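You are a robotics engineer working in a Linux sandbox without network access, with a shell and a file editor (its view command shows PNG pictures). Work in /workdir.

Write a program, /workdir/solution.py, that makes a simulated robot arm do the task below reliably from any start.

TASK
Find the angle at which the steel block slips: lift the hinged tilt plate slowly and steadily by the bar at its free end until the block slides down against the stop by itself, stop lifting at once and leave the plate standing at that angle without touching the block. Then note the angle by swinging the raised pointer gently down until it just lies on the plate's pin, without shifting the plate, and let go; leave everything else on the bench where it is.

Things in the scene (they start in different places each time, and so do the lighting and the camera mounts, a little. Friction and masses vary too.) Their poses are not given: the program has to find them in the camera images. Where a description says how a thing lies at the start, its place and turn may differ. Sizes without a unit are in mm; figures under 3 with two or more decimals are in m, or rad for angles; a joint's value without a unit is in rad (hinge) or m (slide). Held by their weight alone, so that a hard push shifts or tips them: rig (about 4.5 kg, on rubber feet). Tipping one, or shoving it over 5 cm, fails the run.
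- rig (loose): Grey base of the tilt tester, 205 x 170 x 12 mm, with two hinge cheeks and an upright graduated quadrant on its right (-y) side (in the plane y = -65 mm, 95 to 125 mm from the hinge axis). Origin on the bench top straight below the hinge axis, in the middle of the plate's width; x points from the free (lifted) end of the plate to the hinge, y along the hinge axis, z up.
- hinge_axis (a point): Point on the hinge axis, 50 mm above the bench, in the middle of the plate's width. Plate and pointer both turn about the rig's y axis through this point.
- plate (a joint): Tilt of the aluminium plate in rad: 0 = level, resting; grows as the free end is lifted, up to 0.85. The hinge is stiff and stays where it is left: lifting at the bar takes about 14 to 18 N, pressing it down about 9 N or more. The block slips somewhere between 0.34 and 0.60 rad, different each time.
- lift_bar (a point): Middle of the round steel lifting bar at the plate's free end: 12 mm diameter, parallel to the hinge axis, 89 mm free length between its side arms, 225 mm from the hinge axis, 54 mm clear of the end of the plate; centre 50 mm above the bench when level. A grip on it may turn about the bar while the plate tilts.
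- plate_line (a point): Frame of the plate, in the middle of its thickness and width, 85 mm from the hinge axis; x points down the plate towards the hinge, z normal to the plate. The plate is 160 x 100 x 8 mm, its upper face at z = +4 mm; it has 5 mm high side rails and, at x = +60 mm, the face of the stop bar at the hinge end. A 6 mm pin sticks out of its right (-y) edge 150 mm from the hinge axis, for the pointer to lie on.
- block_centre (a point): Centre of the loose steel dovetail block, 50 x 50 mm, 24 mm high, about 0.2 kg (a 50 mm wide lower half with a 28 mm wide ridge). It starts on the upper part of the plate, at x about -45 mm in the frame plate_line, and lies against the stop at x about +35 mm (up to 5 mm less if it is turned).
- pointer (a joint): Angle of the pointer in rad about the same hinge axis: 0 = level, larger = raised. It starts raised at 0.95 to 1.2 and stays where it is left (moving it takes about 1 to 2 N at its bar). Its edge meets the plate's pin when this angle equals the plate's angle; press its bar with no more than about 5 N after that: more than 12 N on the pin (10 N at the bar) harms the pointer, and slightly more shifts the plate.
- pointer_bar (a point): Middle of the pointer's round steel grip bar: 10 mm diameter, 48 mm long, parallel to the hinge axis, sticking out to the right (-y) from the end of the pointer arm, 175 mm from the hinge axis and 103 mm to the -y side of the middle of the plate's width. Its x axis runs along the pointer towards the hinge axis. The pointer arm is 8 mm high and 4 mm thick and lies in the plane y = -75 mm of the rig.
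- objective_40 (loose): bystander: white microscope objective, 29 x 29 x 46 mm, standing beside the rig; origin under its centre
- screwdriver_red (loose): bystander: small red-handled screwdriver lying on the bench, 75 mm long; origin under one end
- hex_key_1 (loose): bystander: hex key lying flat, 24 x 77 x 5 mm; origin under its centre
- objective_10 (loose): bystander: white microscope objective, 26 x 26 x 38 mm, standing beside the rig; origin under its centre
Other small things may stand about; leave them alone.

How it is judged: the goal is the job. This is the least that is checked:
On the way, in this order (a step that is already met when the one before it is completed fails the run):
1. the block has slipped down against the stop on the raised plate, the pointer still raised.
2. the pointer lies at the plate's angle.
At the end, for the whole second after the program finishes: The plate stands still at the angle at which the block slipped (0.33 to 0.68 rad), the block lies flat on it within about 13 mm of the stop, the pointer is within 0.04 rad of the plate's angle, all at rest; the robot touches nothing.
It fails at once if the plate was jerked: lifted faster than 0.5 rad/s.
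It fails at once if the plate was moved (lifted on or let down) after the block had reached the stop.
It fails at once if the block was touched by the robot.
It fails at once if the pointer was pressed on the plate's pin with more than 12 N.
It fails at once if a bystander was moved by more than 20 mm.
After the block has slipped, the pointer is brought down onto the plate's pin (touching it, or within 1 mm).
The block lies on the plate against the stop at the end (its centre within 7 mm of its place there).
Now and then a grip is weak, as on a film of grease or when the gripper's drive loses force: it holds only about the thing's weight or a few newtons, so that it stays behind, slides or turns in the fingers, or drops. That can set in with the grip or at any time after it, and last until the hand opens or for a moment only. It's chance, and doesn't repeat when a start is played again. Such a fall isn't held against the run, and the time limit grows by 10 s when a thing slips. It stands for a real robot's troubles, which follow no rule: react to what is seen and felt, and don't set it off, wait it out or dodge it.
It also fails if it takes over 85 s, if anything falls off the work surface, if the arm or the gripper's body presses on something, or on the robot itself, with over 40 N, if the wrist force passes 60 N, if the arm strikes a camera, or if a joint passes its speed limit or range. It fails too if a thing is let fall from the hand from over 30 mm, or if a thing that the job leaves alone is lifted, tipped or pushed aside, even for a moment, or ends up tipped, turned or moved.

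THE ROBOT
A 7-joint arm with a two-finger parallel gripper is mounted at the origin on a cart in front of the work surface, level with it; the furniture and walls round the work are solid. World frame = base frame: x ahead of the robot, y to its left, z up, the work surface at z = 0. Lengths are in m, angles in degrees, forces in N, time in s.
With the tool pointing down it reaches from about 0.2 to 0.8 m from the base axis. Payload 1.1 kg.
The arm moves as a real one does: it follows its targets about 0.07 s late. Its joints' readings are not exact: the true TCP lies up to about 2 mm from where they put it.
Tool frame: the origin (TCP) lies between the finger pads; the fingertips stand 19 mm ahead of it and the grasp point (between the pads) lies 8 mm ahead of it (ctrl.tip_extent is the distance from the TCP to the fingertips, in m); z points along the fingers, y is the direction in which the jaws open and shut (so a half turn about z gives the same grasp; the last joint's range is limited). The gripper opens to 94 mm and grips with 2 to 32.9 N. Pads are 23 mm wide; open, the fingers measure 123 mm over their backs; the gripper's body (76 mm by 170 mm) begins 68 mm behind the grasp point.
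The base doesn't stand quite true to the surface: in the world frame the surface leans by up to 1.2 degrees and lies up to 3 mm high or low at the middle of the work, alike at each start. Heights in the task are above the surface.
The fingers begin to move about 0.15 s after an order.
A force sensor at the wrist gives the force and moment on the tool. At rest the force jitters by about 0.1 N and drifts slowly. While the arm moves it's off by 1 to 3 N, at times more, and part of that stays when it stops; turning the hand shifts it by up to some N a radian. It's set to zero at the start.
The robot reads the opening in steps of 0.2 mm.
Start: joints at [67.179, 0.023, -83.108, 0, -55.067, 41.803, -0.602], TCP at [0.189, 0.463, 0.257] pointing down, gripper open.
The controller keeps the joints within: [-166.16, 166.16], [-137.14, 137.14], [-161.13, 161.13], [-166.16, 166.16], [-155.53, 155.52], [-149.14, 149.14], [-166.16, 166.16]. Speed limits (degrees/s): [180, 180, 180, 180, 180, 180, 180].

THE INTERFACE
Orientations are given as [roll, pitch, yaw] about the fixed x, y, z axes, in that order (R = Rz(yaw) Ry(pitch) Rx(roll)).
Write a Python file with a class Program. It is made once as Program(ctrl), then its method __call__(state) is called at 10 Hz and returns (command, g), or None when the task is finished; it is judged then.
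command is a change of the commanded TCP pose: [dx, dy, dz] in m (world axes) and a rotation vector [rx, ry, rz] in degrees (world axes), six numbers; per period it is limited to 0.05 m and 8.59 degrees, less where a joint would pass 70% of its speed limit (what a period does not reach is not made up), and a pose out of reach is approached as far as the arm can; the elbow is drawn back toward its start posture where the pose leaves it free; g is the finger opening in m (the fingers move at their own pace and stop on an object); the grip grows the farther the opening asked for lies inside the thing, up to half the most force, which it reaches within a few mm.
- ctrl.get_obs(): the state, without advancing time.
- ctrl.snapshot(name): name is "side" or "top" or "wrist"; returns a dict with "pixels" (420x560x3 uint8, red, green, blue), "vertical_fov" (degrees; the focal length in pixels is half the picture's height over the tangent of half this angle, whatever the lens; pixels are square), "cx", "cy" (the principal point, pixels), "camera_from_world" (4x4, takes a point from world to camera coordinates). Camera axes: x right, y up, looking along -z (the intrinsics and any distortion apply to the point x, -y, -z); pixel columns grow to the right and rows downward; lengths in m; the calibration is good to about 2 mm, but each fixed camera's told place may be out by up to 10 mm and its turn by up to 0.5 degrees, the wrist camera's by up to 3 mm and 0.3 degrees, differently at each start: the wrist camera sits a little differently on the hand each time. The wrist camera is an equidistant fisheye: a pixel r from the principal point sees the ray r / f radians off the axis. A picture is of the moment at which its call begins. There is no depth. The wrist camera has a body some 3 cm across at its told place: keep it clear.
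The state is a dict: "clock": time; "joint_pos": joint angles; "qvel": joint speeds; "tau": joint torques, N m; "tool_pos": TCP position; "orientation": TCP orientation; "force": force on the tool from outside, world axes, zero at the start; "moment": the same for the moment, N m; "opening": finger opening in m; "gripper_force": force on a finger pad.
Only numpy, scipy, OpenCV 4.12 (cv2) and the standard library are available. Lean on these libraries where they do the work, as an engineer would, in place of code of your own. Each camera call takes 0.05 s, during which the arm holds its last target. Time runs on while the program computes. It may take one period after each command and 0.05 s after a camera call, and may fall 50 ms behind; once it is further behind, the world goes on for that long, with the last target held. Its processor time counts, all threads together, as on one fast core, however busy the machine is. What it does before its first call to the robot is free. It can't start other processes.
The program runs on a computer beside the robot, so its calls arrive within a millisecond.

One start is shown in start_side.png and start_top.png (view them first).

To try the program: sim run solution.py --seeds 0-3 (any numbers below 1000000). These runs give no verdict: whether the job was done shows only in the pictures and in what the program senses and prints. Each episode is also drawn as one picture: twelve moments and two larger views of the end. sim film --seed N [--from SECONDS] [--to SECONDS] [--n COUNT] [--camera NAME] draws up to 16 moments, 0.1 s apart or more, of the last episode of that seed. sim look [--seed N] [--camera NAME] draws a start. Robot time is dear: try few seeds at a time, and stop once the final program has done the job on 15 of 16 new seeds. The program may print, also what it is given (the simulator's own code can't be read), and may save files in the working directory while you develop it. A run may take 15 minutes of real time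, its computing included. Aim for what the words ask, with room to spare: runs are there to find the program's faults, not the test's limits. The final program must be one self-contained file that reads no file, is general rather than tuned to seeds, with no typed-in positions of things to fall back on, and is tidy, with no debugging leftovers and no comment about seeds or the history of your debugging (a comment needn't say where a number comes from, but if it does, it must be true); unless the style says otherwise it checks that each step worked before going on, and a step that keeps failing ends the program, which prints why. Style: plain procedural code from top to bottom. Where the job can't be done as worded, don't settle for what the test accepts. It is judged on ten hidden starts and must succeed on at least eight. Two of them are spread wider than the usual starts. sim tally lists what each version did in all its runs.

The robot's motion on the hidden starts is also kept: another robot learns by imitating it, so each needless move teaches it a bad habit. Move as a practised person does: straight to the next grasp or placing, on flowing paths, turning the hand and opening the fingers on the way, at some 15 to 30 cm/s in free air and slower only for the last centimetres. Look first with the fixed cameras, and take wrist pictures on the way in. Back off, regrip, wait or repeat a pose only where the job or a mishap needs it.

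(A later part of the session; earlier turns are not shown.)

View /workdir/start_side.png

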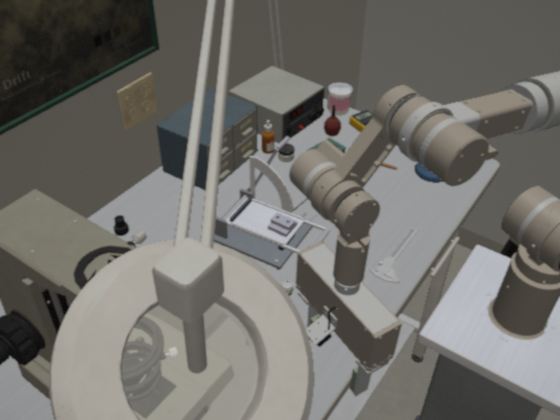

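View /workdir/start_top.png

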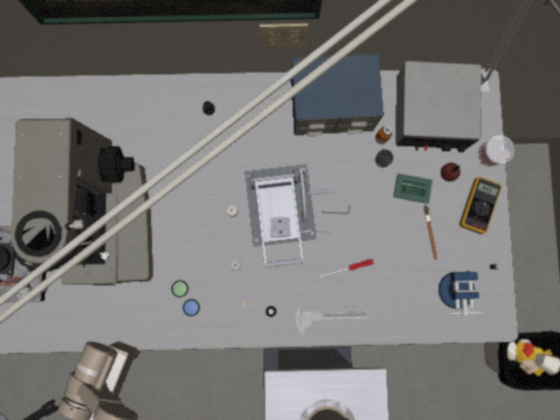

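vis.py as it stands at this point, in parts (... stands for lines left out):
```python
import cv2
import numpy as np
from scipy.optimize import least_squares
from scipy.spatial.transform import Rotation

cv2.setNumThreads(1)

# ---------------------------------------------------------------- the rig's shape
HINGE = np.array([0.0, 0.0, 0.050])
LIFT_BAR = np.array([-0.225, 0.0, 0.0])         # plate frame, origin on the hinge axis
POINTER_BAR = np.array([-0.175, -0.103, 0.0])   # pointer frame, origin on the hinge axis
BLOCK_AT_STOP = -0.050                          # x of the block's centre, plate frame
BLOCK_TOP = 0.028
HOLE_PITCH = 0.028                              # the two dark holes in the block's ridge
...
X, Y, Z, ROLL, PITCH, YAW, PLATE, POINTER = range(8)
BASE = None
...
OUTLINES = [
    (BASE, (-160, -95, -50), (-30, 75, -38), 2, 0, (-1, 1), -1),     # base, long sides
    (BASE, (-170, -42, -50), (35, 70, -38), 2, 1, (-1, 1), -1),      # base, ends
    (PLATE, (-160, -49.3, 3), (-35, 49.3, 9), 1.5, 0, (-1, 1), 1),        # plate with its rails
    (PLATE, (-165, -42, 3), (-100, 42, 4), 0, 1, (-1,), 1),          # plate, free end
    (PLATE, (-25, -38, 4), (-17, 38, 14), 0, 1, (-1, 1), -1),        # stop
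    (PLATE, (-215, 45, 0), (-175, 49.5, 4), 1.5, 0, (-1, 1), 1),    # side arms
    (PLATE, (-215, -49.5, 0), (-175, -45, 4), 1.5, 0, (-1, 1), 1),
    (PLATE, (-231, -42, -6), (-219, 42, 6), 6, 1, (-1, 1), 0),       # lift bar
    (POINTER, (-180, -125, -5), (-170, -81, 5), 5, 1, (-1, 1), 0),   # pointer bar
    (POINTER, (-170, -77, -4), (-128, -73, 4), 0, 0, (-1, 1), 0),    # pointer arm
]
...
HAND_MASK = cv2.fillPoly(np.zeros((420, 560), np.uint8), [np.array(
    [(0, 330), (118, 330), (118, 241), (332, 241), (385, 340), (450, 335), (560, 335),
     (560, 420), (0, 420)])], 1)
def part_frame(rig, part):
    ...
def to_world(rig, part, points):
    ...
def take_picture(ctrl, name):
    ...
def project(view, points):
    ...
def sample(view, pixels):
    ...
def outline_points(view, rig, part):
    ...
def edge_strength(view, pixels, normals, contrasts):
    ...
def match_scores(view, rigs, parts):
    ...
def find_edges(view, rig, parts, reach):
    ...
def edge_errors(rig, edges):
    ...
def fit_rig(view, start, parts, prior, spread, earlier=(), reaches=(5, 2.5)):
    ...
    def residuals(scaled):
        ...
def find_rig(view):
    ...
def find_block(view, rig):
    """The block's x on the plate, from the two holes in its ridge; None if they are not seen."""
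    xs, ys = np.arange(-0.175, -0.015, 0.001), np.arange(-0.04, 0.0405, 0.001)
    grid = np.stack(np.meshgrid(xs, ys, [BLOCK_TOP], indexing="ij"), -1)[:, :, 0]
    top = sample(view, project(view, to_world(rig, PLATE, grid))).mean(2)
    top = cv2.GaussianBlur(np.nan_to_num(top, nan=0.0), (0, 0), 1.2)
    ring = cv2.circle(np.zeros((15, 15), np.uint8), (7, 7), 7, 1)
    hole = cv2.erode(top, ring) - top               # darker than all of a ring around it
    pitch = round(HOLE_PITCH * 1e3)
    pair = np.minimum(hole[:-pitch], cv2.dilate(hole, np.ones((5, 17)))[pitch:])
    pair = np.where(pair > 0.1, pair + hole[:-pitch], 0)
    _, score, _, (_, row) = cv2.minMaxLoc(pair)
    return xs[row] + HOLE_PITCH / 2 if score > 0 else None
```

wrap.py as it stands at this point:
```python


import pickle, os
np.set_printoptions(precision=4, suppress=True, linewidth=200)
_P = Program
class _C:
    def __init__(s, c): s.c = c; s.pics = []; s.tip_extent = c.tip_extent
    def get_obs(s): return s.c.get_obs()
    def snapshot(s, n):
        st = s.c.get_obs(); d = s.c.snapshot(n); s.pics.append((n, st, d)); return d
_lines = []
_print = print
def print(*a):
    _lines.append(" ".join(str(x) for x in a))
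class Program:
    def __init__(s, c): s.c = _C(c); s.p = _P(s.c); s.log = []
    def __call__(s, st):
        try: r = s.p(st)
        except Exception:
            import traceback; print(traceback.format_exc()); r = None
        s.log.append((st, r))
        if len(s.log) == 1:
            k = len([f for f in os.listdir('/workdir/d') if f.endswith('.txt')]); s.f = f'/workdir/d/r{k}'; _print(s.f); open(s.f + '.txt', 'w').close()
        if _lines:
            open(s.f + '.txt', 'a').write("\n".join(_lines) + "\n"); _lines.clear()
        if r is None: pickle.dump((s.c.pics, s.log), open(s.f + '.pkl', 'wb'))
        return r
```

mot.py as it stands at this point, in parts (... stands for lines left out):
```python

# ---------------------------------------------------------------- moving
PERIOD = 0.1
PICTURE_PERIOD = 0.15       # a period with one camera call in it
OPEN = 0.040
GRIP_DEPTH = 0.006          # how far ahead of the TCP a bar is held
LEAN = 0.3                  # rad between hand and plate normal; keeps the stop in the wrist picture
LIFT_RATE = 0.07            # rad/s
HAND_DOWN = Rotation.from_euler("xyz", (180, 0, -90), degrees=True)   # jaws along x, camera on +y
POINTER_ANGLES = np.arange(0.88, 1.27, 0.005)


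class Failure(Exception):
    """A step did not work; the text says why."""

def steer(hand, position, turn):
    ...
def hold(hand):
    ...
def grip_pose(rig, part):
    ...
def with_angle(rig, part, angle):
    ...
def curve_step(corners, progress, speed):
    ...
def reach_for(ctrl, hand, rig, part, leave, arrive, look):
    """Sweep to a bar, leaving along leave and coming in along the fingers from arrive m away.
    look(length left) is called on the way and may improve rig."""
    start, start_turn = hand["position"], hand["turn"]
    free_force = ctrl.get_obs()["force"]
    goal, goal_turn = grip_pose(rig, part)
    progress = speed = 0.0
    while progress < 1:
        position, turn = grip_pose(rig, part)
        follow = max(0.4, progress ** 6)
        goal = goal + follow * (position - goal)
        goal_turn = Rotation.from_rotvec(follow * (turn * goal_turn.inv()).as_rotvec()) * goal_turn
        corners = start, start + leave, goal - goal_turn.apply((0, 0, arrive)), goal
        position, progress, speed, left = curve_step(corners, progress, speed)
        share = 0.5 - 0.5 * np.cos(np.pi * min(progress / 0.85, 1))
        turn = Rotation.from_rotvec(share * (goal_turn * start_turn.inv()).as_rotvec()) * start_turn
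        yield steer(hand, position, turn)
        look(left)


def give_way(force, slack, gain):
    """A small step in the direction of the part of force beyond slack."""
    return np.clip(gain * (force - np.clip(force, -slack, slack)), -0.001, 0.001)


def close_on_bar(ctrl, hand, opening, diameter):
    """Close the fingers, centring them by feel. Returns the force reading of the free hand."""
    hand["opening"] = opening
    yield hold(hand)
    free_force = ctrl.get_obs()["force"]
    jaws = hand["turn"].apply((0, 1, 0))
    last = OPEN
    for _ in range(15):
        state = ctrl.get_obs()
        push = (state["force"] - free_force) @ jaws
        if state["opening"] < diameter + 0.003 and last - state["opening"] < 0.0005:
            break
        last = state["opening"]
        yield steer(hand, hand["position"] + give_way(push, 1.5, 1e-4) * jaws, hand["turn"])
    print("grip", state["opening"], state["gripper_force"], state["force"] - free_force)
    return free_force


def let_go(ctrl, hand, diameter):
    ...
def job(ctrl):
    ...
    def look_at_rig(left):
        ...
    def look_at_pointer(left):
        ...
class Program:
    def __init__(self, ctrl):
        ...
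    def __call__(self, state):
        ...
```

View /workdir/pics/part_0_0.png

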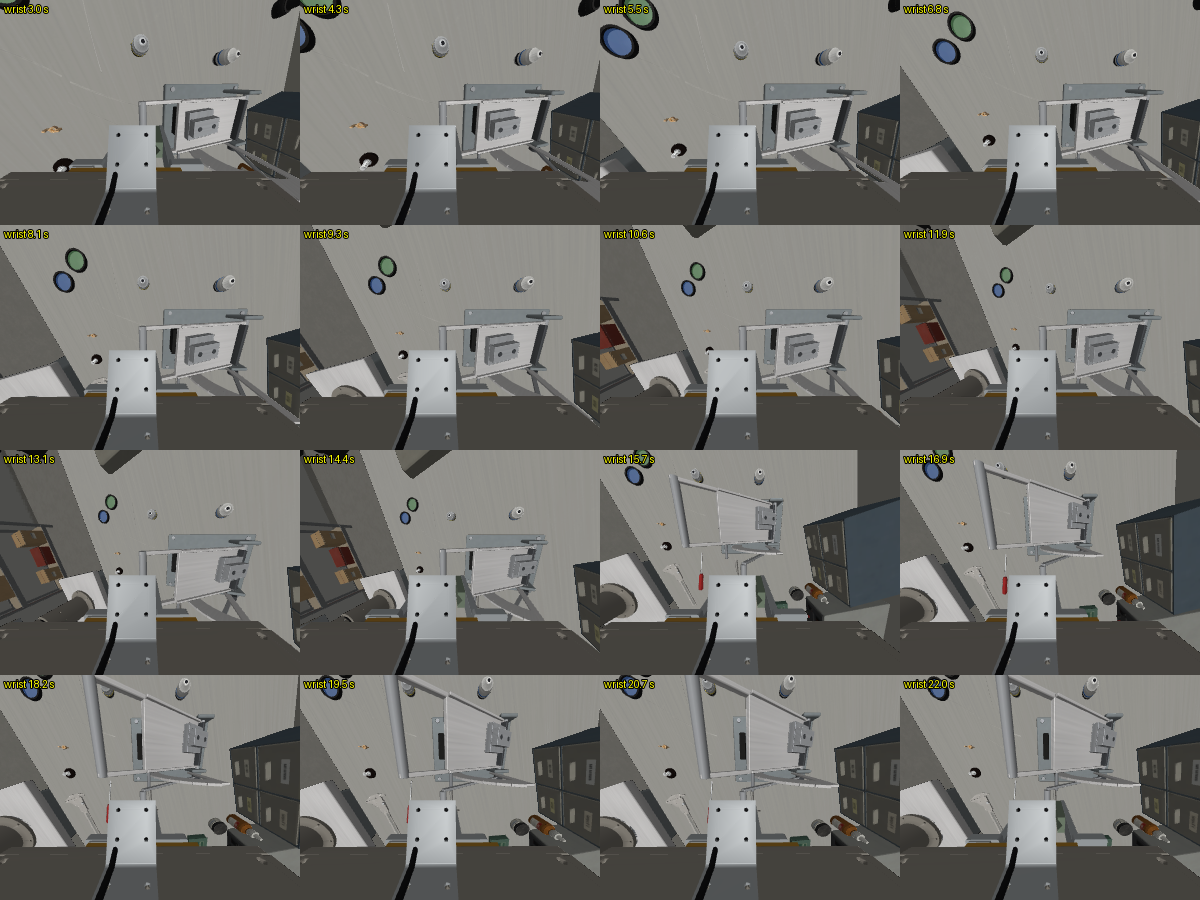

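```bash
cd /workdir; rm d/r0.pkl; python3 - <<'E'
s=open('vis.py').read()
i=s.index("    pitch = round(HOLE_PITCH")
s=s[:i]+'''    count, labels = cv2.connectedComponents((hole > 0.1).astype(np.uint8))
    spots = range(1, count)
    places = np.array(ndimage.center_of_mass(hole, labels, spots)) * 0.001
    weights = ndimage.sum_labels(hole, labels, spots)
    pairs = [(min(weights[i], weights[j]), (places[i, 0] + places[j, 0]) / 2)
             for i, j in combinations(range(count - 1), 2)
             if abs(np.linalg.norm(places[i] - places[j]) - HOLE_PITCH) < 0.004
             and abs(places[i, 1] - places[j, 1]) < HOLE_PITCH / 2]
    return xs[0] + max(pairs)[1] if pairs else None
'''
s=s.replace("import cv2\n","from itertools import combinations\n\nimport cv2\n",1).replace("from scipy.optimize","from scipy import ndimage\nfrom scipy.optimize")
open('vis.py','w').write(s)
s=open('wrap.py').read()
s=s.replace("pickle.dump((s.c.pics, s.log)","pickle.dump(([(n, a, dict(d, pixels=cv2.imencode('.png', d['pixels'])[1])) for n, a, d in s.c.pics[-150:]], s.log)")
open('wrap.py','w').write(s)
s=open('mot.py').read()
s=s[:s.index("def give_way")]
s=s.replace("LIFT_RATE = 0.07            # rad/s\n","")
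s=s.replace("    free_force = ctrl.get_obs()[\"force\"]\n","")
s+='''def give_way(force):
    """A small step that eases the part of a sideways force beyond 2 N."""
    return np.clip(6e-5 * (force - np.clip(force, -2.0, 2.0)), -0.001, 0.001)


def close_on_bar(ctrl, hand, diameter, opening):
    """Close on a bar. Returns the force reading of the free hand, or None if no bar is held."""
    hand["opening"] = opening
    yield hold(hand)
    free_force = ctrl.get_obs()["force"]
    last = OPEN
    for _ in range(12):
        yield hold(hand)
        state = ctrl.get_obs()
        if state["opening"] < diameter + 0.002 and last - state["opening"] < 0.002:
            break
        last = state["opening"]
    print("grip", state["clock"], state["opening"], state["gripper_force"], state["force"] - free_force) #D
    held = abs(state["opening"] - diameter) < 0.002 and state["gripper_force"] > 0.5
    return free_force if held else None


def let_go(ctrl, hand):
    hand["opening"] = OPEN
    for _ in range(15):
        yield hold(hand)
        if ctrl.get_obs()["opening"] > 0.018:
            return
    raise Failure("the fingers do not open")


def lift_plate(ctrl, hand, rig, free_force):
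    """Lift the gripped plate until the block slides. True once the block is at the stop, False if
    the bar is slipping out of the fingers. Keeps rig[PLATE] up to date."""
    angle = rig[PLATE]
    offset = (hand["position"] - grip_pose(rig, PLATE)[0]) @ part_frame(rig, PLATE)[0]
    hand_start = (ctrl.get_obs()["tool_pos"] - grip_pose(rig, PLATE)[0]) @ part_frame(rig, PLATE)[0][:, 2]
    track, unseen, slack, rate = [], 0, 0, 0.0
    while True:
        state = ctrl.get_obs()
        view = take_picture(ctrl, "wrist")
        seen, _, agree = fit_rig(view, rig, (PLATE,), rig, (0.001, 0.001, 0.0005, 0, 0, 0.003, 0.02, 0))
        rig[PLATE] = seen[PLATE]
        frame = part_frame(rig, PLATE)[0]
        force = (state["force"] - free_force) @ frame
        slip = (state["tool_pos"] - grip_pose(rig, PLATE)[0]) @ frame[:, 2] - hand_start
        block = find_block(view, seen)
        print("L %.2f %.3f %.3f" % (state["clock"], angle, seen[PLATE]), agree, block and round(block, 4), force.round(1), ((state["tool_pos"] - hand["position"]) @ frame * 1e3).round(1), (offset * 1e3).round(1), round(slip*1e3,1), state["opening"], round(state["gripper_force"],1)) #D

        unseen = unseen + 1 if block is None else 0
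        if unseen > 15:
            raise Failure("the block cannot be seen on the plate")
        if block is not None:
            if block > BLOCK_AT_STOP - 0.008:
                return True
            track.append(block)
        sliding = len(track) > 3 and track[-1] - np.median(track[-6:-2]) > 0.002
        slack = slack + 1 if rate > 0 and force[2] > -5 else 0
        if not sliding and (slip > 0.009 or slack > 5 or state["opening"] < 0.009):
            return False
        if angle > 0.8:
            raise Failure("the block does not slip")

        if sliding or unseen > 1:
            rate = -0.04 if force[2] < -9 else 0.0      # take the strain off so that the plate stands
        else:
            rate = min(max(rate, 0) + 0.04, np.interp(angle, (0.24, 0.32), (0.10, 0.05)))
        angle += rate * PICTURE_PERIOD
        offset[:2] += give_way(force[:2])
        moved = with_angle(rig, PLATE, angle)
        position, turn = grip_pose(moved, PLATE)
        yield steer(hand, position + part_frame(moved, PLATE)[0] @ offset, turn)


def lower_pointer(ctrl, hand, rig, free_force):
    """Swing the gripped pointer down to the pin. True if the pin was felt. Keeps rig's angles up
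    to date."""
    angle = rig[POINTER]
    offset = hand["position"] - grip_pose(rig, POINTER)[0]
    rate, drags = 0.0, []
    while angle > rig[PLATE] - 0.06:
        state = ctrl.get_obs()
        frame = part_frame(with_angle(rig, POINTER, angle), POINTER)[0]
        force = (state["force"] - free_force) @ frame
        hand_angle = angle + (state["tool_pos"] - hand["position"]) @ frame[:, 2] / -POINTER_BAR[0]
        rig[POINTER] = max(hand_angle, rig[PLATE])
        gap = min(angle, hand_angle) - rig[PLATE]
        near = gap < 0.06
        n = 0 #D
        if near:
            gap = measure_gap(take_picture(ctrl, "wrist"), rig)
        print("P %.2f %.4f %.4f %.4f %.4f" % (state["clock"], angle - rig[PLATE], hand_angle - rig[PLATE], gap, rig[PLATE]), force.round(1), ((state["tool_pos"] - hand["position"]) @ frame * 1e3).round(1), (offset * 1e3).round(1), round(state["gripper_force"], 1), state["opening"]) #D
        if near:
            if force[2] > 7 or (drags and gap < 0.012 and force[2] > np.median(drags) + 1.8):
                return True
            drags.append(force[2])
        elif force[2] > 10:
            return False
        rate = min(rate + 0.1, 0.6, 0.05 + 3 * max(min(gap, angle - rig[PLATE]) - 0.03, 0))
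        angle -= rate * PERIOD
        offset += frame[:, :2] @ give_way(force[:2])
        position, turn = grip_pose(with_angle(rig, POINTER, angle), POINTER)
        yield steer(hand, position + offset, turn)
    return False


def measure_gap(view, rig):
    """Update rig's angles from a wrist picture near the pointer; returns pointer less plate."""
    seen, _, _ = fit_rig(view, rig, (BASE, PLATE, POINTER), rig, (0.002, 0.002, 0.002, 0, 0, 0.003, 0.01, 0.05))
    rig[PLATE:] = seen[PLATE:]
    return rig[POINTER] - rig[PLATE]


def job(ctrl):
    state = ctrl.get_obs()
    hand = {"position": state["tool_pos"].copy(), "opening": OPEN,
            "turn": Rotation.from_euler("xyz", state["orientation"], degrees=True)}
    top = take_picture(ctrl, "top")
    rig, score = find_rig(top)
    rig, _, agree = fit_rig(top, rig, (BASE, PLATE), rig, (0.02, 0.02, 0, 0, 0, 0.1, 0, 0), reaches=(3, 2))
    pointer_scores = match_scores(top, [with_angle(rig, POINTER, a) for a in POINTER_ANGLES], (POINTER,))
    rig[POINTER] = POINTER_ANGLES[np.argmax(pointer_scores)]
    print("top", score, agree, rig) #D

    guess, edges = rig.copy(), []

    def look_at_rig(left):
        if not 0.04 < left < 0.17:
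            return
        view = take_picture(ctrl, "wrist")
        start = rig
        if not edges:
            shifts = np.arange(-0.027, 0.028, 0.002)
            rigs = [rig + (dx, dy, 0, 0, 0, 0, 0, 0) for dx in shifts for dy in shifts]
            start = rigs[np.argmax(match_scores(view, rigs, (BASE, PLATE)))]
        fitted, found, agree = fit_rig(view, start, (BASE, PLATE), guess,
                                       (0.02, 0.02, 0.006, 0.01, 0.01, 0.05, 0, 0), edges)
        print("in", round(left, 3), fitted, agree, find_block(view, fitted)) #D
        if agree > 60:
            rig[:] = fitted
            edges.extend(found)

    across = (grip_pose(rig, PLATE)[0] - hand["position"]) * (0.45, 0.45, 0)
    yield from reach_for(ctrl, hand, rig, PLATE, across, 0.22, look_at_rig)
    for _ in range(5):
        free_force = yield from close_on_bar(ctrl, hand, 0.012, 0.0)
        done = free_force is not None and (yield from lift_plate(ctrl, hand, rig, free_force))
        yield from let_go(ctrl, hand)
        if done:
            break
        yield from reach_for(ctrl, hand, rig, PLATE, 0, 0, lambda left: None)

    guess = rig.copy()

    def look_at_pointer(left):
        if not 0.025 < left < 0.09:
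            return
        view = take_picture(ctrl, "wrist")
        fitted, _, agree = fit_rig(view, rig, (BASE, PLATE), guess, (0.002, 0.002, 0.002, 0, 0, 0.003, 0.02, 0))
        pointer_scores[:] += match_scores(view, [with_angle(fitted, POINTER, a) for a in POINTER_ANGLES], (POINTER,))
        fitted[POINTER] = POINTER_ANGLES[np.argmax(pointer_scores)]
        fitted, _, n = fit_rig(view, fitted, (POINTER,), fitted, (0,) * 7 + (0.02,))
        print("pt", round(left, 3), fitted, agree, n, find_block(view, fitted)) #D
        rig[:] = fitted

    yield from reach_for(ctrl, hand, rig, POINTER, hand["turn"].apply((0, 0, -0.09)), 0.12, look_at_pointer)
    free_force = yield from close_on_bar(ctrl, hand, 0.010, 0.0093)
    if free_force is None: free_force = ctrl.get_obs()["force"]
    yield from lower_pointer(ctrl, hand, rig, free_force)
    yield from let_go(ctrl, hand)
    for rise in (0.004, 0.010, 0.014, 0.012, 0.007, 0.003):
        yield steer(hand, hand["position"] + (0, 0, rise), hand["turn"])
    view = take_picture(ctrl, "wrist")
    print("end", measure_gap(view, rig), rig, find_block(view, rig))


class Program:
    def __init__(self, ctrl):
        self.steps = job(ctrl)

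    def __call__(self, state):
        try:
            return next(self.steps, None)
        except Failure as failure:
            print("Stopped:", failure)
            return None
'''
open('mot.py','w').write(s)
E
cat vis.py mot.py wrap.py > dev.py; sim run dev.py --seeds 1-2; cat d/r1.txt d/r2.txt
```

```text
seed 1: ran (22.9 s, 0.75 s of it while the program computed)
  peaks (forces smoothed over 0.04 s; joint_speed as a share of its limit): {'wrist_N': 23.09, 'joint_speed': 0.41}
  printed:
    /workdir/d/r2
seed 2: ran (20.47 s, 0.67 s of it while the program computed)
  peaks (forces smoothed over 0.04 s; joint_speed as a share of its limit): {'wrist_N': 18.02, 'joint_speed': 0.17}
  printed:
    /workdir/d/r1
seed 1 drawn, picture: /workdir/pics/film_6_1.png
seed 2 drawn, picture: /workdir/pics/film_6_2.png
2 run
top 0.8229609131813049 208 [ 0.6907  0.1106  0.      0.      0.     -0.2607  0.      1.035 ]
in 0.154 [ 0.6854  0.1053  0.0017  0.0097 -0.007  -0.257   0.      1.035 ] 180 -0.1289949698897313
in 0.126 [ 0.6854  0.1057  0.002   0.0112 -0.0086 -0.2565  0.      1.035 ] 178 -0.1290269381841251
in 0.098 [ 0.6853  0.1061  0.0021  0.0127 -0.0087 -0.2562  0.      1.035 ] 162 -0.1291816235607297
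in 0.072 [ 0.6851  0.1063  0.0019  0.0132 -0.0071 -0.256   0.      1.035 ] 161 -0.1294749805374985
in 0.052 [ 0.6851  0.1065  0.0018  0.0141 -0.007  -0.2564  0.      1.035 ] 160 -0.12957430788652025
grip 3.3 0.011484 16.441332399845123 [-10.8928   7.4738   9.2226]
L 3.30 0.000 -0.002 79 -0.1285 [-12.3   4.6   9.3] [-1.   0.5  0.1] [ 0.  0. -0.] 0.5 0.011484 16.4
L 3.45 0.006 -0.001 87 -0.1287 [-9.7  4.8  8.2] [-0.4  0.3 -1.3] [-0.6  0.2 -0. ] 0.3 0.011484 16.4
L 3.60 0.018 0.001 93 -0.1288 [ 3.5  5.8 -7.2] [-0.2  0.2 -3.8] [-1.1  0.3 -0. ] 0.1 0.011484 16.5
L 3.75 0.033 0.001 79 -0.1287 [  6.5   6.8 -14.1] [-0.4 -0.2 -6.4] [-1.   0.6 -0. ] 0.8 0.011484 16.5
L 3.90 0.048 0.013 79 -0.1287 [  5.6   6.7 -14. ] [-0.7 -0.5 -7.2] [-0.7  0.8 -0. ] 0.6 0.011484 16.4
L 4.05 0.063 0.024 79 -0.1283 [  6.7   5.9 -14.9] [-0.9 -0.8 -7.5] [-0.5  1.1 -0. ] 1.1 0.011484 16.5
L 4.20 0.078 0.037 80 -0.1282 [  4.6   6.  -14. ] [-1.1 -1.1 -7.8] [-0.2  1.4 -0. ] 1.3 0.011484 16.5
L 4.35 0.093 0.051 82 -0.1282 [  4.8   5.9 -14.6] [-1.2 -1.4 -8.1] [-0.1  1.6 -0. ] 1.3 0.011484 16.5
L 4.50 0.108 0.066 79 -0.1283 [  4.    6.3 -13.8] [-1.4 -1.6 -8.4] [ 0.1  1.8 -0. ] 1.1 0.011484 16.5
L 4.65 0.123 0.081 78 -0.1285 [  4.8   4.9 -13.9] [-1.5 -1.9 -8.7] [ 0.2  2.1 -0. ] 0.8 0.011484 16.5
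L 4.80 0.138 0.094 80 -0.1285 [  4.8   5.3 -14.7] [-1.6 -2.1 -8.9] [ 0.4  2.3 -0. ] 0.8 0.011484 16.5
L 4.95 0.153 0.111 80 -0.1286 [  4.3   4.2 -14.9] [-1.7 -2.3 -8.7] [ 0.6  2.5 -0. ] 0.7 0.011484 16.5
L 5.10 0.168 0.136 101 -0.1288 [  5.6   2.  -15.8] [-1.7 -2.4 -7. ] [ 0.7  2.6 -0. ] 0.2 0.011484 16.5
L 5.25 0.183 0.162 95 -0.129 [  3.6   0.1 -14.7] [-1.8 -2.4 -4.8] [ 0.9  2.6 -0. ] -0.0 0.011484 16.5
L 5.40 0.198 0.182 95 -0.129 [  1.6  -1.8 -14.9] [-1.8 -2.4 -3.8] [ 1.   2.6 -0. ] -0.2 0.011484 16.5
L 5.55 0.213 0.198 97 -0.1289 [  0.6  -4.9 -15. ] [-1.7 -2.3 -3.3] [ 1.   2.6 -0. ] 0.1 0.011484 16.5
L 5.70 0.228 0.214 101 -0.1289 [  1.2  -5.1 -14.6] [-1.7 -2.2 -3.1] [ 1.   2.4 -0. ] 0.1 0.011484 16.5
L 5.85 0.243 0.229 95 -0.1289 [  0.7  -5.6 -14.6] [-1.6 -2.  -3. ] [ 1.   2.2 -0. ] 0.1 0.011484 16.5
L 6.00 0.258 0.243 101 -0.1288 [  0.8  -4.9 -15. ] [-1.6 -1.8 -2.9] [ 1.  2. -0.] 0.2 0.011484 16.5
L 6.15 0.271 0.258 97 -0.1289 [  0.8  -3.8 -15. ] [-1.5 -1.7 -2.6] [ 1.   1.8 -0. ] 0.1 0.011484 16.5
L 6.30 0.283 0.272 98 -0.1289 [  1.9  -4.5 -14.8] [-1.5 -1.6 -2.4] [ 1.   1.7 -0. ] 0.0 0.011484 16.5
L 6.45 0.294 0.284 97 -0.1289 [  1.1  -4.2 -14.4] [-1.5 -1.5 -2.2] [ 1.   1.6 -0. ] 0.0 0.011484 16.5
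L 6.60 0.304 0.294 96 -0.1289 [  0.7  -4.8 -15.1] [-1.4 -1.4 -2. ] [ 1.   1.5 -0. ] 0.0 0.011484 16.5
L 6.75 0.313 0.305 96 -0.1289 [  1.5  -3.3 -14.7] [-1.4 -1.3 -1.8] [ 1.   1.3 -0. ] -0.0 0.011484 16.5
L 6.90 0.321 0.314 99 -0.1289 [  0.9  -3.6 -14.4] [-1.3 -1.2 -1.6] [ 1.   1.2 -0. ] -0.2 0.011484 16.5
L 7.05 0.329 0.322 96 -0.1289 [  0.8  -3.3 -14.6] [-1.3 -1.1 -1.5] [ 1.   1.1 -0. ] -0.2 0.011484 16.5
L 7.20 0.336 0.330 100 -0.129 [  0.8  -3.5 -14.5] [-1.3 -1.1 -1.5] [ 1.  1. -0.] -0.3 0.011484 16.5
L 7.35 0.344 0.338 97 -0.129 [  0.3  -3.1 -15. ] [-1.3 -1.  -1.5] [ 1.   0.9 -0. ] -0.3 0.011484 16.5
L 7.50 0.351 0.345 98 -0.129 [  0.9  -3.1 -14.7] [-1.2 -0.9 -1.4] [ 1.   0.9 -0. ] -0.1 0.011484 16.5
L 7.65 0.359 0.353 94 -0.129 [  0.8  -3.6 -14.6] [-1.2 -0.9 -1.4] [ 1.   0.8 -0. ] -0.2 0.011484 16.5
L 7.80 0.366 0.361 96 -0.129 [  0.7  -3.2 -14.7] [-1.2 -0.8 -1.3] [ 1.   0.7 -0. ] -0.3 0.011484 16.5
L 7.95 0.374 0.369 97 -0.129 [  0.9  -3.4 -14.7] [-1.2 -0.8 -1.3] [ 1.   0.6 -0. ] -0.4 0.011484 16.5
L 8.10 0.381 0.377 100 -0.129 [  1.3  -2.9 -13.5] [-1.2 -0.7 -1.3] [ 1.   0.6 -0. ] -0.4 0.011484 16.5
L 8.25 0.389 0.384 98 -0.129 [  1.1  -2.7 -14.6] [-1.1 -0.6 -1.3] [ 1.   0.5 -0. ] -0.4 0.011484 16.5
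L 8.40 0.396 0.392 94 -0.129 [  1.6  -2.7 -14.5] [-1.1 -0.6 -1.3] [ 1.   0.5 -0. ] -0.4 0.011484 16.5
L 8.55 0.404 0.400 98 -0.129 [  2.   -2.6 -14.7] [-1.1 -0.6 -1.2] [ 1.   0.4 -0. ] -0.4 0.011484 16.5
L 8.70 0.411 0.407 98 -0.129 [  1.8  -2.9 -14.6] [-1.1 -0.6 -1.2] [ 1.   0.4 -0. ] -0.4 0.011484 16.5
L 8.85 0.419 0.414 93 -0.129 [  1.5  -2.9 -14.4] [-1.  -0.5 -1.2] [ 1.   0.3 -0. ] -0.3 0.011484 16.5
L 9.00 0.426 0.421 94 -0.1289 [  1.4  -2.7 -14.6] [-1.  -0.5 -1.2] [ 1.   0.3 -0. ] -0.2 0.011484 16.5
L 9.15 0.434 0.430 98 -0.129 [  2.3  -3.1 -14.6] [-1.  -0.5 -1.1] [ 1.   0.2 -0. ] -0.4 0.011484 16.5
L 9.30 0.441 0.437 94 -0.129 [  2.1  -2.8 -14.6] [-1.  -0.4 -1.1] [ 1.   0.2 -0. ] -0.4 0.011484 16.5
L 9.45 0.449 0.445 95 -0.129 [  1.8  -2.5 -14.3] [-1.  -0.4 -1.1] [ 1.   0.1 -0. ] -0.5 0.011484 16.5
L 9.60 0.456 0.453 96 -0.129 [  2.   -3.1 -14.5] [-0.9 -0.3 -1.1] [ 1.   0.1 -0. ] -0.4 0.011484 16.5
L 9.75 0.464 0.460 95 -0.129 [  2.2  -2.6 -14.3] [-0.9 -0.3 -1.1] [ 1.  0. -0.] -0.4 0.011484 16.5
L 9.90 0.471 0.468 93 -0.1289 [  2.   -2.6 -14.7] [-0.9 -0.3 -1. ] [ 1. -0. -0.] -0.4 0.011484 16.5
L 10.05 0.479 0.476 93 -0.129 [  1.7  -2.3 -14. ] [-0.9 -0.2 -1. ] [ 1. -0. -0.] -0.4 0.011484 16.5
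L 10.20 0.486 0.483 91 -0.129 [  2.   -2.9 -14.6] [-0.9 -0.2 -0.9] [ 1.  -0.1 -0. ] -0.4 0.011484 16.5
L 10.35 0.494 0.491 93 -0.129 [  2.2  -2.4 -14.7] [-0.8 -0.2 -0.9] [ 1.  -0.1 -0. ] -0.4 0.011484 16.5
L 10.50 0.501 0.497 92 -0.129 [  1.9  -2.4 -14.5] [-0.8 -0.2 -0.9] [ 1.1 -0.1 -0. ] -0.1 0.011484 16.5
L 10.65 0.509 0.504 91 -0.1289 [  2.7  -2.1 -14.6] [-0.8 -0.1 -0.9] [ 1.1 -0.2 -0. ] -0.0 0.011484 16.5
L 10.80 0.516 0.512 88 -0.129 [  2.1  -2.4 -14.1] [-0.8 -0.2 -0.9] [ 1.1 -0.2 -0. ] -0.1 0.011484 16.5
L 10.95 0.524 0.520 87 -0.129 [  2.5  -2.6 -14.2] [-0.8 -0.1 -0.9] [ 1.1 -0.2 -0. ] -0.1 0.011484 16.5
L 11.10 0.531 0.530 96 -0.1268 [  1.9  -2.4 -14.4] [-0.8 -0.1 -0.8] [ 1.1 -0.2 -0. ] -0.6 0.011484 16.5
L 11.25 0.525 0.534 97 -0.1162 [  1.1  -2.3 -13.6] [-0.7 -0.1  1.6] [ 1.1 -0.3 -0. ] -0.6 0.011484 16.5
L 11.40 0.519 0.535 93 -0.096 [-5.2 -3.8 -7.1] [-0.7 -0.   2.8] [ 1.1 -0.3 -0. ] -0.9 0.011484 16.5
L 11.55 0.519 0.532 84 -0.0665 [-4.8 -4.  -8. ] [-0.5  0.1  2.8] [ 0.9 -0.4 -0. ] -0.2 0.011484 16.5
L 11.70 0.519 0.531 85 -0.0517 [-4.6 -4.3 -8.8] [-0.3  0.2  2.9] [ 0.8 -0.5 -0. ] 0.2 0.011484 16.5
pt 0.088 [ 0.6851  0.1046  0.0006  0.0141 -0.007  -0.2576  0.5421  1.0242] 208 10 -0.04995077957850186
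pt 0.065 [ 0.6853  0.1051  0.0001  0.0141 -0.007  -0.2569  0.5407  1.0212] 211 18 -0.04997581981346494
pt 0.047 [ 0.685   0.1054 -0.0005  0.0141 -0.007  -0.2569  0.5403  1.0208] 200 20 -0.0501197408887577
pt 0.033 [ 0.6848  0.1056 -0.0008  0.0141 -0.007  -0.2568  0.5468  1.0245] 192 20 -0.05022326346193812
grip 14.35 0.009701999999999999 11.396197378635406 [-1.7624  0.3109  0.3965]
P 14.35 0.4777 0.4796 0.4777 0.5468 [-1.3 -0.1 -1.3] [-0.6  0.4  0.3] [ 0. -0.  0.] 11.4 0.009701999999999999
P 14.45 0.4677 0.4784 0.4677 0.5468 [-6.7 -0.9  1.2] [-0.5  0.3  1.9] [ 0. -0.  0.] 12.3 0.009503999999999999
P 14.55 0.4477 0.4637 0.4477 0.5468 [-16.8   2.2   0.4] [ 0.3 -0.1  2.8] [-0.1  0.   0.2] 12.5 0.009503999999999999
P 14.65 0.4177 0.4471 0.4177 0.5468 [-16.9   8.1   1.6] [ 1.4 -0.4  5.1] [-0.6  0.2  1. ] 12.5 0.009503999999999999
P 14.75 0.3777 0.4202 0.3777 0.5468 [-13.6  10.1   2.3] [ 2.4 -1.   7.4] [-1.   0.6  1.7] 12.5 0.009503999999999999
P 14.85 0.3277 0.3770 0.3277 0.5468 [-10.    9.6   1.3] [ 3.1 -1.4  8.6] [-1.3  1.2  2.3] 12.5 0.009503999999999999
P 14.95 0.2677 0.3199 0.2677 0.5468 [-8.8  6.6  1.3] [ 3.7 -1.7  9.1] [-1.5  1.7  2.6] 12.5 0.009503999999999999
P 15.05 0.2077 0.2561 0.2077 0.5468 [-6.5  6.5  1.5] [ 4.1 -1.9  8.5] [-1.7  2.1  2.9] 12.5 0.009503999999999999
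P 15.15 0.1494 0.1936 0.1494 0.5468 [-4.8  6.   1.6] [ 4.4 -2.1  7.7] [-1.8  2.4  3.1] 12.5 0.009503999999999999
P 15.25 0.1086 0.1385 0.1086 0.5468 [-3.4  5.1 -0. ] [ 4.5 -2.2  5.2] [-1.9  2.6  3.2] 12.5 0.009503999999999999
P 15.35 0.0800 0.1001 0.0800 0.5468 [-1.   2.5  1.4] [ 4.4 -2.2  3.5] [-1.9  2.8  3.3] 12.4 0.009503999999999999
P 15.45 0.0600 0.0780 0.0600 0.5468 [4.  1.4 1.7] [ 4.2 -2.1  3.1] [-1.9  2.9  3.3] 12.3 0.009503999999999999
P 15.55 0.0487 0.0678 0.0795 0.5441 [7.1 0.3 1.1] [ 3.9 -2.   3.3] [-1.8  2.8  3.2] 12.3 0.009503999999999999
P 15.70 0.0380 0.0552 0.0659 0.5442 [ 7.  -0.   1.4] [ 3.5 -2.   3. ] [-1.6  2.8  3.1] 12.3 0.009503999999999999
P 15.85 0.0314 0.0453 0.0566 0.5435 [5.8 0.3 1.1] [ 3.2 -2.   2.4] [-1.3  2.7  2.9] 12.3 0.009503999999999999
P 16.00 0.0268 0.0388 0.0483 0.5426 [5.2 0.1 1.2] [ 3.  -2.   2.1] [-1.1  2.7  2.8] 12.3 0.009503999999999999
P 16.15 0.0192 0.0302 0.0414 0.5452 [4.6 0.3 1. ] [ 2.8 -2.   1.9] [-1.   2.6  2.7] 12.3 0.009503999999999999
P 16.30 0.0157 0.0260 0.0368 0.5437 [5.1 0.6 1.6] [ 2.6 -2.1  1.8] [-0.8  2.6  2.6] 12.3 0.009503999999999999
P 16.45 0.0115 0.0216 0.0321 0.5429 [ 5.4 -0.1  1. ] [ 2.3 -2.   1.8] [-0.7  2.6  2.5] 12.3 0.009503999999999999
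P 16.60 0.0058 0.0153 0.0257 0.5436 [ 4.8 -0.1  1.3] [ 2.1 -2.   1.6] [-0.5  2.5  2.4] 12.3 0.009503999999999999
P 16.75 0.0019 0.0106 0.0204 0.5426 [ 5.  -0.7  1.2] [ 1.9 -2.   1.5] [-0.4  2.5  2.3] 12.2 0.009503999999999999
P 16.90 -0.0046 0.0038 0.0145 0.5440 [ 4.4 -0.7  1.6] [ 1.7 -2.   1.5] [-0.2  2.4  2.2] 12.3 0.009503999999999999
P 17.05 -0.0089 -0.0010 0.0089 0.5433 [ 5.2 -0.7  1. ] [ 1.5 -2.   1.4] [-0.1  2.4  2.1] 12.2 0.009503999999999999
P 17.20 -0.0121 -0.0048 0.0038 0.5415 [ 4.8 -0.7  0.8] [ 1.3 -2.   1.3] [0.1 2.4 2. ] 12.2 0.009503999999999999
P 17.35 -0.0195 -0.0132 -0.0015 0.5439 [ 4.8 -0.2  0.9] [ 1.1 -2.   1.1] [0.2 2.3 2. ] 12.2 0.009503999999999999
P 17.50 -0.0242 -0.0169 -0.0070 0.5436 [ 3.7 -1.5  3.1] [ 1.  -2.   1.3] [0.3 2.3 1.9] 12.2 0.009503999999999999
end -0.004189225725362622 [ 0.6848  0.1056 -0.0008  0.0141 -0.007  -0.2568  0.5425  0.5383] -0.050111330906050675
top 0.7790287733078003 223 [0.6354 0.1221 0.     0.     0.     0.1791 0.     1.105 ]
in 0.168 [ 0.6444  0.1068  0.0016  0.0148 -0.0111  0.1763  0.      1.105 ] 117 -0.1323587568783753
in 0.141 [ 0.6439  0.1064  0.0011  0.0202 -0.005   0.171   0.      1.105 ] 137 -0.13261340263658622
in 0.114 [ 0.6441  0.1066  0.0013  0.0219 -0.0091  0.1721  0.      1.105 ] 151 -0.1324699995396056
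in 0.086 [ 0.6443  0.1067  0.0012  0.0219 -0.0107  0.1729  0.      1.105 ] 146 -0.13229643516032985
in 0.063 [ 0.6442  0.1068  0.0011  0.022  -0.0098  0.173   0.      1.105 ] 144 -0.13256592073041695
in 0.045 [ 0.6441  0.1069  0.0009  0.0217 -0.0085  0.1731  0.      1.105 ] 139 -0.13266464199166397
grip 3.55 0.011484 16.44434094429016 [ 0.5215 -0.0783  2.361 ]
L 3.55 0.000 -0.003 87 -0.132 [ 0.5 -0.1  2.4] [ 2.1 -0.   1.3] [-0.  0.  0.] 0.7 0.011484 16.4
L 3.70 0.006 -0.003 88 -0.132 [ 6.7 -0.7 -0.8] [ 2. -0.  0.] [-0.  0.  0.] 0.7 0.011484 16.4
L 3.85 0.018 -0.003 84 -0.132 [ 15.8  -1.6 -15. ] [ 1.5  0.  -2.5] [0.3 0.  0. ] 0.9 0.011484 16.4
L 4.00 0.033 0.001 88 -0.132 [ 13.4  -4.1 -15.5] [ 0.7  0.1 -4.8] [1.1 0.  0. ] 1.0 0.011484 16.4
L 4.15 0.048 0.012 90 -0.1319 [ 13.1  -3.9 -15. ] [ 0.   0.2 -5.5] [ 1.8 -0.1  0. ] 1.4 0.011484 16.4
L 4.30 0.063 0.024 79 -0.1319 [ 12.6  -2.5 -15.3] [-0.6  0.3 -5.9] [ 2.5 -0.2  0. ] 1.4 0.011484 16.4
L 4.45 0.078 0.038 88 -0.132 [ 11.1  -1.7 -15. ] [-1.2  0.3 -6.4] [ 3.1 -0.3  0. ] 1.1 0.011484 16.4
L 4.60 0.093 0.051 97 -0.132 [ 11.3  -0.9 -14.7] [-1.7  0.2 -6.9] [ 3.6 -0.3  0. ] 1.2 0.011484 16.4
L 4.75 0.108 0.064 89 -0.132 [ 10.7   0.6 -14.8] [-2.3  0.2 -7.3] [ 4.2 -0.3  0. ] 1.2 0.011484 16.5
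L 4.90 0.123 0.076 91 -0.1319 [  9.7   1.4 -14.8] [-2.8  0.2 -7.7] [ 4.7 -0.3  0. ] 1.4 0.011484 16.5
L 5.05 0.138 0.089 93 -0.1319 [  8.7   2.1 -15.1] [-3.2  0.1 -8.1] [ 5.2 -0.3  0. ] 1.3 0.011484 16.5
L 5.20 0.153 0.101 91 -0.1319 [  8.4   1.6 -14.7] [-3.6  0.1 -8.5] [ 5.6 -0.3  0. ] 1.5 0.011484 16.5
L 5.35 0.168 0.114 87 -0.1318 [  7.7   0.7 -14.9] [-4.   0.1 -8.9] [ 6.  -0.3  0. ] 1.8 0.011484 16.5
L 5.50 0.183 0.128 93 -0.1319 [  7.2   0.7 -14.9] [-4.3  0.2 -9.2] [ 6.3 -0.3  0. ] 1.5 0.011484 16.5
L 5.65 0.198 0.147 94 -0.132 [  6.9   1.8 -16. ] [-4.5  0.2 -8.8] [ 6.6 -0.3  0. ] 1.2 0.011484 16.4
L 5.80 0.213 0.136 81 -0.127 [  2.    1.2 -15.5] [-4.8  0.2 -6.1] [ 6.9 -0.3  0. ] 9.3 0.011484 16.4
L 5.95 0.207 0.144 82 -0.1264 [ -3.    0.9 -14.6] [-4.4  0.3 -1.8] [ 6.9 -0.3  0. ] 10.8 0.011484 16.4
L 6.10 0.201 0.146 78 -0.1266 [-10.3   0.9  -8.7] [-4.1  0.3 -0.5] [ 6.9 -0.3  0. ] 10.2 0.011484 16.4
L 6.25 0.201 0.146 81 -0.1266 [-10.4   1.2  -8.5] [-3.7  0.3 -0.6] [ 6.4 -0.3  0. ] 10.3 0.011484 16.4
L 6.40 0.201 0.146 79 -0.1264 [-9.5  1.1 -9.6] [-3.2  0.3 -0.6] [ 5.9 -0.3  0. ] 10.3 0.011484 16.4
grip 7.65 0.011484 16.450073719024658 [ 4.6407  0.905  -2.479 ]
L 7.65 0.146 0.149 72 -0.1259 [ 5.   0.  -1.8] [4.9 1.  3.3] [0. 0. 0.] -0.8 0.011484 16.5
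L 7.80 0.152 0.150 70 -0.126 [10.  -0.2 -3.4] [4.7 1.  2. ] [0.2 0.  0. ] -1.0 0.011484 16.5
L 7.95 0.164 0.152 71 -0.1262 [ 19.5  -1.  -14.1] [ 4.   1.  -0.6] [0.7 0.  0. ] -1.1 0.011484 16.4
L 8.10 0.179 0.153 70 -0.126 [ 15.7  -1.7 -14.7] [ 2.9  1.  -3.1] [1.7 0.  0. ] -0.6 0.011484 16.4
L 8.25 0.194 0.159 69 -0.1259 [ 14.1  -3.  -15.4] [ 2.1  1.1 -4. ] [2.5 0.  0. ] 0.4 0.011484 16.4
L 8.40 0.209 0.169 71 -0.1257 [ 13.5  -5.  -14.8] [ 1.3  1.2 -4.6] [ 3.2 -0.1  0. ] 0.9 0.011484 16.4
L 8.55 0.224 0.181 78 -0.1257 [ 11.9  -3.8 -15. ] [ 0.6  1.4 -5.1] [ 3.9 -0.2  0. ] 1.0 0.011484 16.4
L 8.70 0.239 0.194 76 -0.1258 [ 11.2  -3.3 -15.4] [-0.   1.5 -5.6] [ 4.5 -0.3  0. ] 1.0 0.011484 16.4
L 8.85 0.254 0.206 77 -0.1257 [ 10.4  -2.7 -14.8] [-0.6  1.5 -6. ] [ 5.  -0.4  0. ] 1.3 0.011484 16.4
L 9.00 0.267 0.219 78 -0.1258 [  9.4  -1.8 -15.2] [-1.1  1.6 -6.2] [ 5.6 -0.5  0. ] 1.2 0.011484 16.4
L 9.15 0.280 0.232 78 -0.1258 [  9.2   0.9 -14.3] [-1.5  1.5 -5.9] [ 6.  -0.5  0. ] 1.4 0.011484 16.4
L 9.30 0.291 0.249 73 -0.1259 [  8.9   4.5 -14.9] [-1.8  1.4 -4.8] [ 6.4 -0.5  0. ] 1.3 0.011484 16.5
L 9.45 0.301 0.262 73 -0.1258 [  6.6   5.5 -14.9] [-2.1  1.2 -4. ] [ 6.8 -0.3  0. ] 1.4 0.011484 16.5
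L 9.60 0.311 0.272 71 -0.1259 [  5.9   5.  -14.3] [-2.4  1.  -4. ] [ 7.1 -0.1  0. ] 1.2 0.011484 16.5
L 9.75 0.319 0.283 73 -0.1258 [  4.1   5.3 -13.9] [-2.5  0.8 -3.3] [7.4 0.1 0. ] 1.2 0.011484 16.4
L 9.90 0.327 0.293 73 -0.1258 [  2.4   4.4 -14.8] [-2.6  0.7 -2.6] [7.5 0.3 0. ] 1.3 0.011484 16.4
L 10.05 0.334 0.303 73 -0.1258 [  2.4   4.2 -14. ] [-2.6  0.6 -2.5] [7.5 0.4 0. ] 1.1 0.011484 16.4
L 10.20 0.342 0.310 73 -0.1258 [  2.2   3.9 -13.8] [-2.6  0.5 -2.5] [7.5 0.5 0. ] 1.0 0.011484 16.4
L 10.35 0.349 0.319 75 -0.1259 [  1.7   3.3 -14.2] [-2.6  0.4 -2.4] [7.5 0.7 0. ] 0.9 0.011484 16.4
L 10.50 0.357 0.325 73 -0.1258 [  2.1   3.6 -14.2] [-2.6  0.3 -2.4] [7.5 0.7 0. ] 1.1 0.011484 16.4
L 10.65 0.364 0.332 74 -0.1258 [  1.9   3.4 -14.6] [-2.6  0.2 -2.4] [7.5 0.8 0. ] 1.2 0.011484 16.4
L 10.80 0.372 0.340 71 -0.1258 [  1.5   3.7 -14.6] [-2.6  0.2 -2.4] [7.5 0.9 0. ] 1.2 0.011484 16.4
L 10.95 0.379 0.347 69 -0.1257 [  2.    3.5 -13.9] [-2.6  0.1 -2.4] [7.5 1.  0. ] 1.4 0.011484 16.4
L 11.10 0.387 0.354 72 -0.1258 [  1.6   3.1 -14.3] [-2.6 -0.  -2.4] [7.5 1.1 0. ] 1.4 0.011484 16.4
L 11.25 0.394 0.362 71 -0.1258 [  1.7   2.8 -14.2] [-2.5 -0.1 -2.3] [7.5 1.2 0. ] 1.3 0.011484 16.4
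L 11.40 0.402 0.370 69 -0.1258 [  2.    2.5 -14.6] [-2.5 -0.1 -2.3] [7.5 1.2 0. ] 1.2 0.011484 16.4
L 11.55 0.409 0.377 73 -0.1258 [  1.4   2.4 -14. ] [-2.5 -0.1 -2.3] [7.5 1.3 0. ] 1.4 0.011484 16.4
L 11.70 0.417 0.385 68 -0.1258 [  1.5   2.5 -15. ] [-2.5 -0.1 -2.3] [7.5 1.3 0. ] 1.3 0.011484 16.4
L 11.85 0.424 0.392 71 -0.1258 [  1.    2.4 -14.2] [-2.5 -0.2 -2.3] [7.5 1.3 0. ] 1.4 0.011484 16.4
L 12.00 0.432 0.400 67 -0.1258 [  2.1   1.9 -14.6] [-2.5 -0.2 -2.3] [7.5 1.3 0. ] 1.3 0.011484 16.4
L 12.15 0.439 0.407 71 -0.1258 [  1.7   2.5 -14.5] [-2.5 -0.2 -2.3] [7.5 1.3 0. ] 1.4 0.011484 16.4
L 12.30 0.447 0.414 70 -0.1258 [  1.6   2.6 -13.8] [-2.5 -0.2 -2.3] [7.5 1.4 0. ] 1.4 0.011484 16.4
L 12.45 0.454 0.421 73 -0.1258 [  1.3   2.5 -13.9] [-2.5 -0.2 -2.3] [7.5 1.4 0. ] 1.5 0.011484 16.4
L 12.60 0.462 0.430 73 -0.1258 [  1.2   3.  -13.8] [-2.5 -0.2 -2.3] [7.5 1.4 0. ] 1.3 0.011484 16.4
L 12.75 0.469 0.437 70 -0.1258 [  0.6   2.4 -13.9] [-2.5 -0.3 -2.3] [7.5 1.5 0. ] 1.5 0.011484 16.4
L 12.90 0.477 0.444 71 -0.1258 [  2.2   2.7 -13.9] [-2.5 -0.3 -2.3] [7.5 1.5 0. ] 1.6 0.011484 16.4
L 13.05 0.484 0.452 74 -0.1258 [  1.2   2.6 -14. ] [-2.5 -0.3 -2.3] [7.6 1.6 0. ] 1.5 0.011484 16.4
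L 13.20 0.492 0.460 72 -0.126 [  1.1   2.4 -14. ] [-2.5 -0.3 -2.3] [7.6 1.6 0. ] 1.2 0.011484 16.4
L 13.35 0.499 0.468 72 -0.1259 [  1.9   2.3 -14. ] [-2.5 -0.3 -2.3] [7.6 1.6 0. ] 1.3 0.011484 16.4
L 13.50 0.507 0.474 68 -0.1259 [  1.3   2.6 -14. ] [-2.5 -0.4 -2.3] [7.6 1.6 0. ] 1.5 0.011484 16.4
L 13.65 0.514 0.482 64 -0.1259 [  2.1   2.2 -14.2] [-2.5 -0.4 -2.2] [7.6 1.7 0. ] 1.4 0.011484 16.4
L 13.80 0.522 0.490 63 -0.1259 [  2.    2.  -14.4] [-2.5 -0.4 -2.2] [7.6 1.7 0. ] 1.5 0.011484 16.4
L 13.95 0.529 0.497 61 -0.1249 [  1.5   2.8 -14.6] [-2.4 -0.4 -2.2] [7.6 1.7 0. ] 1.4 0.011484 16.4
L 14.10 0.537 0.505 63 -0.1171 [  1.5   2.6 -14. ] [-2.4 -0.4 -2.2] [7.6 1.7 0. ] 1.3 0.011484 16.4
L 14.25 0.531 0.510 69 -0.0998 [  0.6   2.5 -13.1] [-2.3 -0.4  0.1] [7.6 1.8 0. ] 1.4 0.011484 16.4
L 14.40 0.525 0.509 62 -0.0727 [-5.2  2.7 -7.8] [-2.2 -0.5  1.4] [7.6 1.8 0. ] 1.4 0.011484 16.4
L 14.55 0.525 0.513 55 -0.047 [-4.3  2.7 -8.6] [-2.  -0.5  1.3] [7.4 1.9 0. ] 0.5 0.011484 16.4
pt 0.069 [ 0.6441  0.1069 -0.0004  0.0217 -0.0085  0.1719  0.5563  1.0864] 195 14 -0.04991028088060917
pt 0.05 [ 0.644   0.1069 -0.0005  0.0217 -0.0085  0.1717  0.5576  1.0821] 197 19 -0.0499783593102463
pt 0.035 [ 0.6442  0.1071 -0.0007  0.0217 -0.0085  0.172   0.5548  1.0805] 170 14 -0.04997186546134136
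grip 17.15 0.009701999999999999 11.30339115858078 [ 1.9924  0.2441 -1.5869]
P 17.15 0.5256 0.5330 0.5256 0.5548 [ 2.4 -0.1  1. ] [-0.3  0.1  1.3] [0. 0. 0.] 11.3 0.009701999999999999
P 17.25 0.5156 0.5301 0.5156 0.5548 [-3.  -1.9  0.9] [-0.1  0.1  2.5] [ 0.  0. -0.] 12.3 0.009503999999999999
P 17.35 0.4956 0.5118 0.4956 0.5548 [-11.9  -2.    0.8] [ 0.4 -0.1  2.8] [-0. -0.  0.] 12.4 0.009503999999999999
P 17.45 0.4656 0.4847 0.4656 0.5548 [-12.1  -1.    1.7] [ 1.2 -0.2  3.3] [-0.3 -0.1  0.5] 12.3 0.009503999999999999
P 17.55 0.4256 0.4516 0.4256 0.5548 [-7.6 -0.4  1.4] [ 1.9 -0.2  4.5] [-0.6 -0.1  1.1] 12.3 0.009503999999999999
P 17.65 0.3756 0.4078 0.3756 0.5548 [-5.9 -1.4  1. ] [ 2.5 -0.2  5.6] [-0.8 -0.2  1.3] 12.2 0.009503999999999999
P 17.75 0.3156 0.3535 0.3156 0.5548 [-4.1 -0.2  1.8] [ 3.  -0.2  6.6] [-0.9 -0.2  1.5] 12.2 0.009503999999999999
P 17.85 0.2556 0.2925 0.2556 0.5548 [-0.6 -1.   2.3] [ 3.4 -0.3  6.5] [-1.  -0.2  1.6] 12.2 0.009503999999999999
P 17.95 0.1956 0.2321 0.1956 0.5548 [ 0.9 -0.9  1. ] [ 3.7 -0.3  6.4] [-1.  -0.2  1.6] 12.2 0.009503999999999999
P 18.05 0.1409 0.1733 0.1409 0.5548 [ 2.9 -0.8  1.8] [ 3.9 -0.3  5.7] [-1.  -0.2  1.6] 12.2 0.009503999999999999
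P 18.15 0.1027 0.1265 0.1027 0.5548 [ 7.5 -1.1  1.3] [ 3.6 -0.3  4.2] [-1.  -0.2  1.6] 12.2 0.009503999999999999
P 18.25 0.0759 0.0973 0.0759 0.5548 [ 8.1 -2.2  1.8] [ 3.1 -0.3  3.8] [-0.7 -0.2  1.4] 12.2 0.009503999999999999
P 18.35 0.0508 0.0673 0.0585 0.5612 [ 7.1 -2.3  1.5] [ 2.7 -0.3  2.9] [-0.4 -0.1  1.2] 12.2 0.009503999999999999
P 18.50 0.0397 0.0497 0.0405 0.5610 [ 5.3 -2.3  1.4] [ 2.4 -0.3  1.8] [-0.2 -0.1  1. ] 12.2 0.009503999999999999
P 18.65 0.0312 0.0390 0.0296 0.5616 [ 5.3 -2.6  1.2] [ 2.3 -0.3  1.4] [-0.  -0.1  0.9] 12.2 0.009503999999999999
P 18.80 0.0260 0.0312 0.0234 0.5618 [ 5.  -2.9  1.3] [ 2.1 -0.3  0.9] [ 0.2 -0.1  0.8] 12.2 0.009503999999999999
P 18.95 0.0219 0.0279 0.0208 0.5609 [ 5.3 -3.1  1.3] [ 1.9 -0.3  1. ] [ 0.3 -0.1  0.7] 12.2 0.009503999999999999
P 19.10 0.0160 0.0216 0.0153 0.5618 [ 4.9 -3.   1.3] [ 1.7 -0.2  1. ] [ 0.5 -0.1  0.6] 12.2 0.009503999999999999
P 19.25 0.0119 0.0177 0.0096 0.5608 [ 5.1 -3.3  1.7] [ 1.5 -0.1  1. ] [ 0.6 -0.2  0.5] 12.2 0.009503999999999999
P 19.40 0.0061 0.0118 0.0048 0.5617 [ 5.4 -3.3  1.4] [ 1.3 -0.1  1. ] [ 0.8 -0.2  0.4] 12.2 0.009503999999999999
P 19.55 0.0016 0.0066 -0.0013 0.5612 [ 5.2 -3.1  1.1] [ 1.1 -0.   0.9] [ 1.  -0.3  0.3] 12.2 0.009503999999999999
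P 19.70 -0.0040 0.0029 -0.0042 0.5618 [ 4.3 -3.   2.4] [0.9 0.  1.2] [ 1.2 -0.3  0.1] 12.2 0.009503999999999999
P 19.85 -0.0090 0.0017 -0.0048 0.5618 [ 3.4 -2.5  3.9] [0.8 0.1 1.9] [ 1.3 -0.3  0.1] 12.2 0.009503999999999999
end 0.000840340903318415 [ 0.6442  0.1071 -0.0007  0.0217 -0.0085  0.172   0.5586  0.5594] -0.050204734366971995
```

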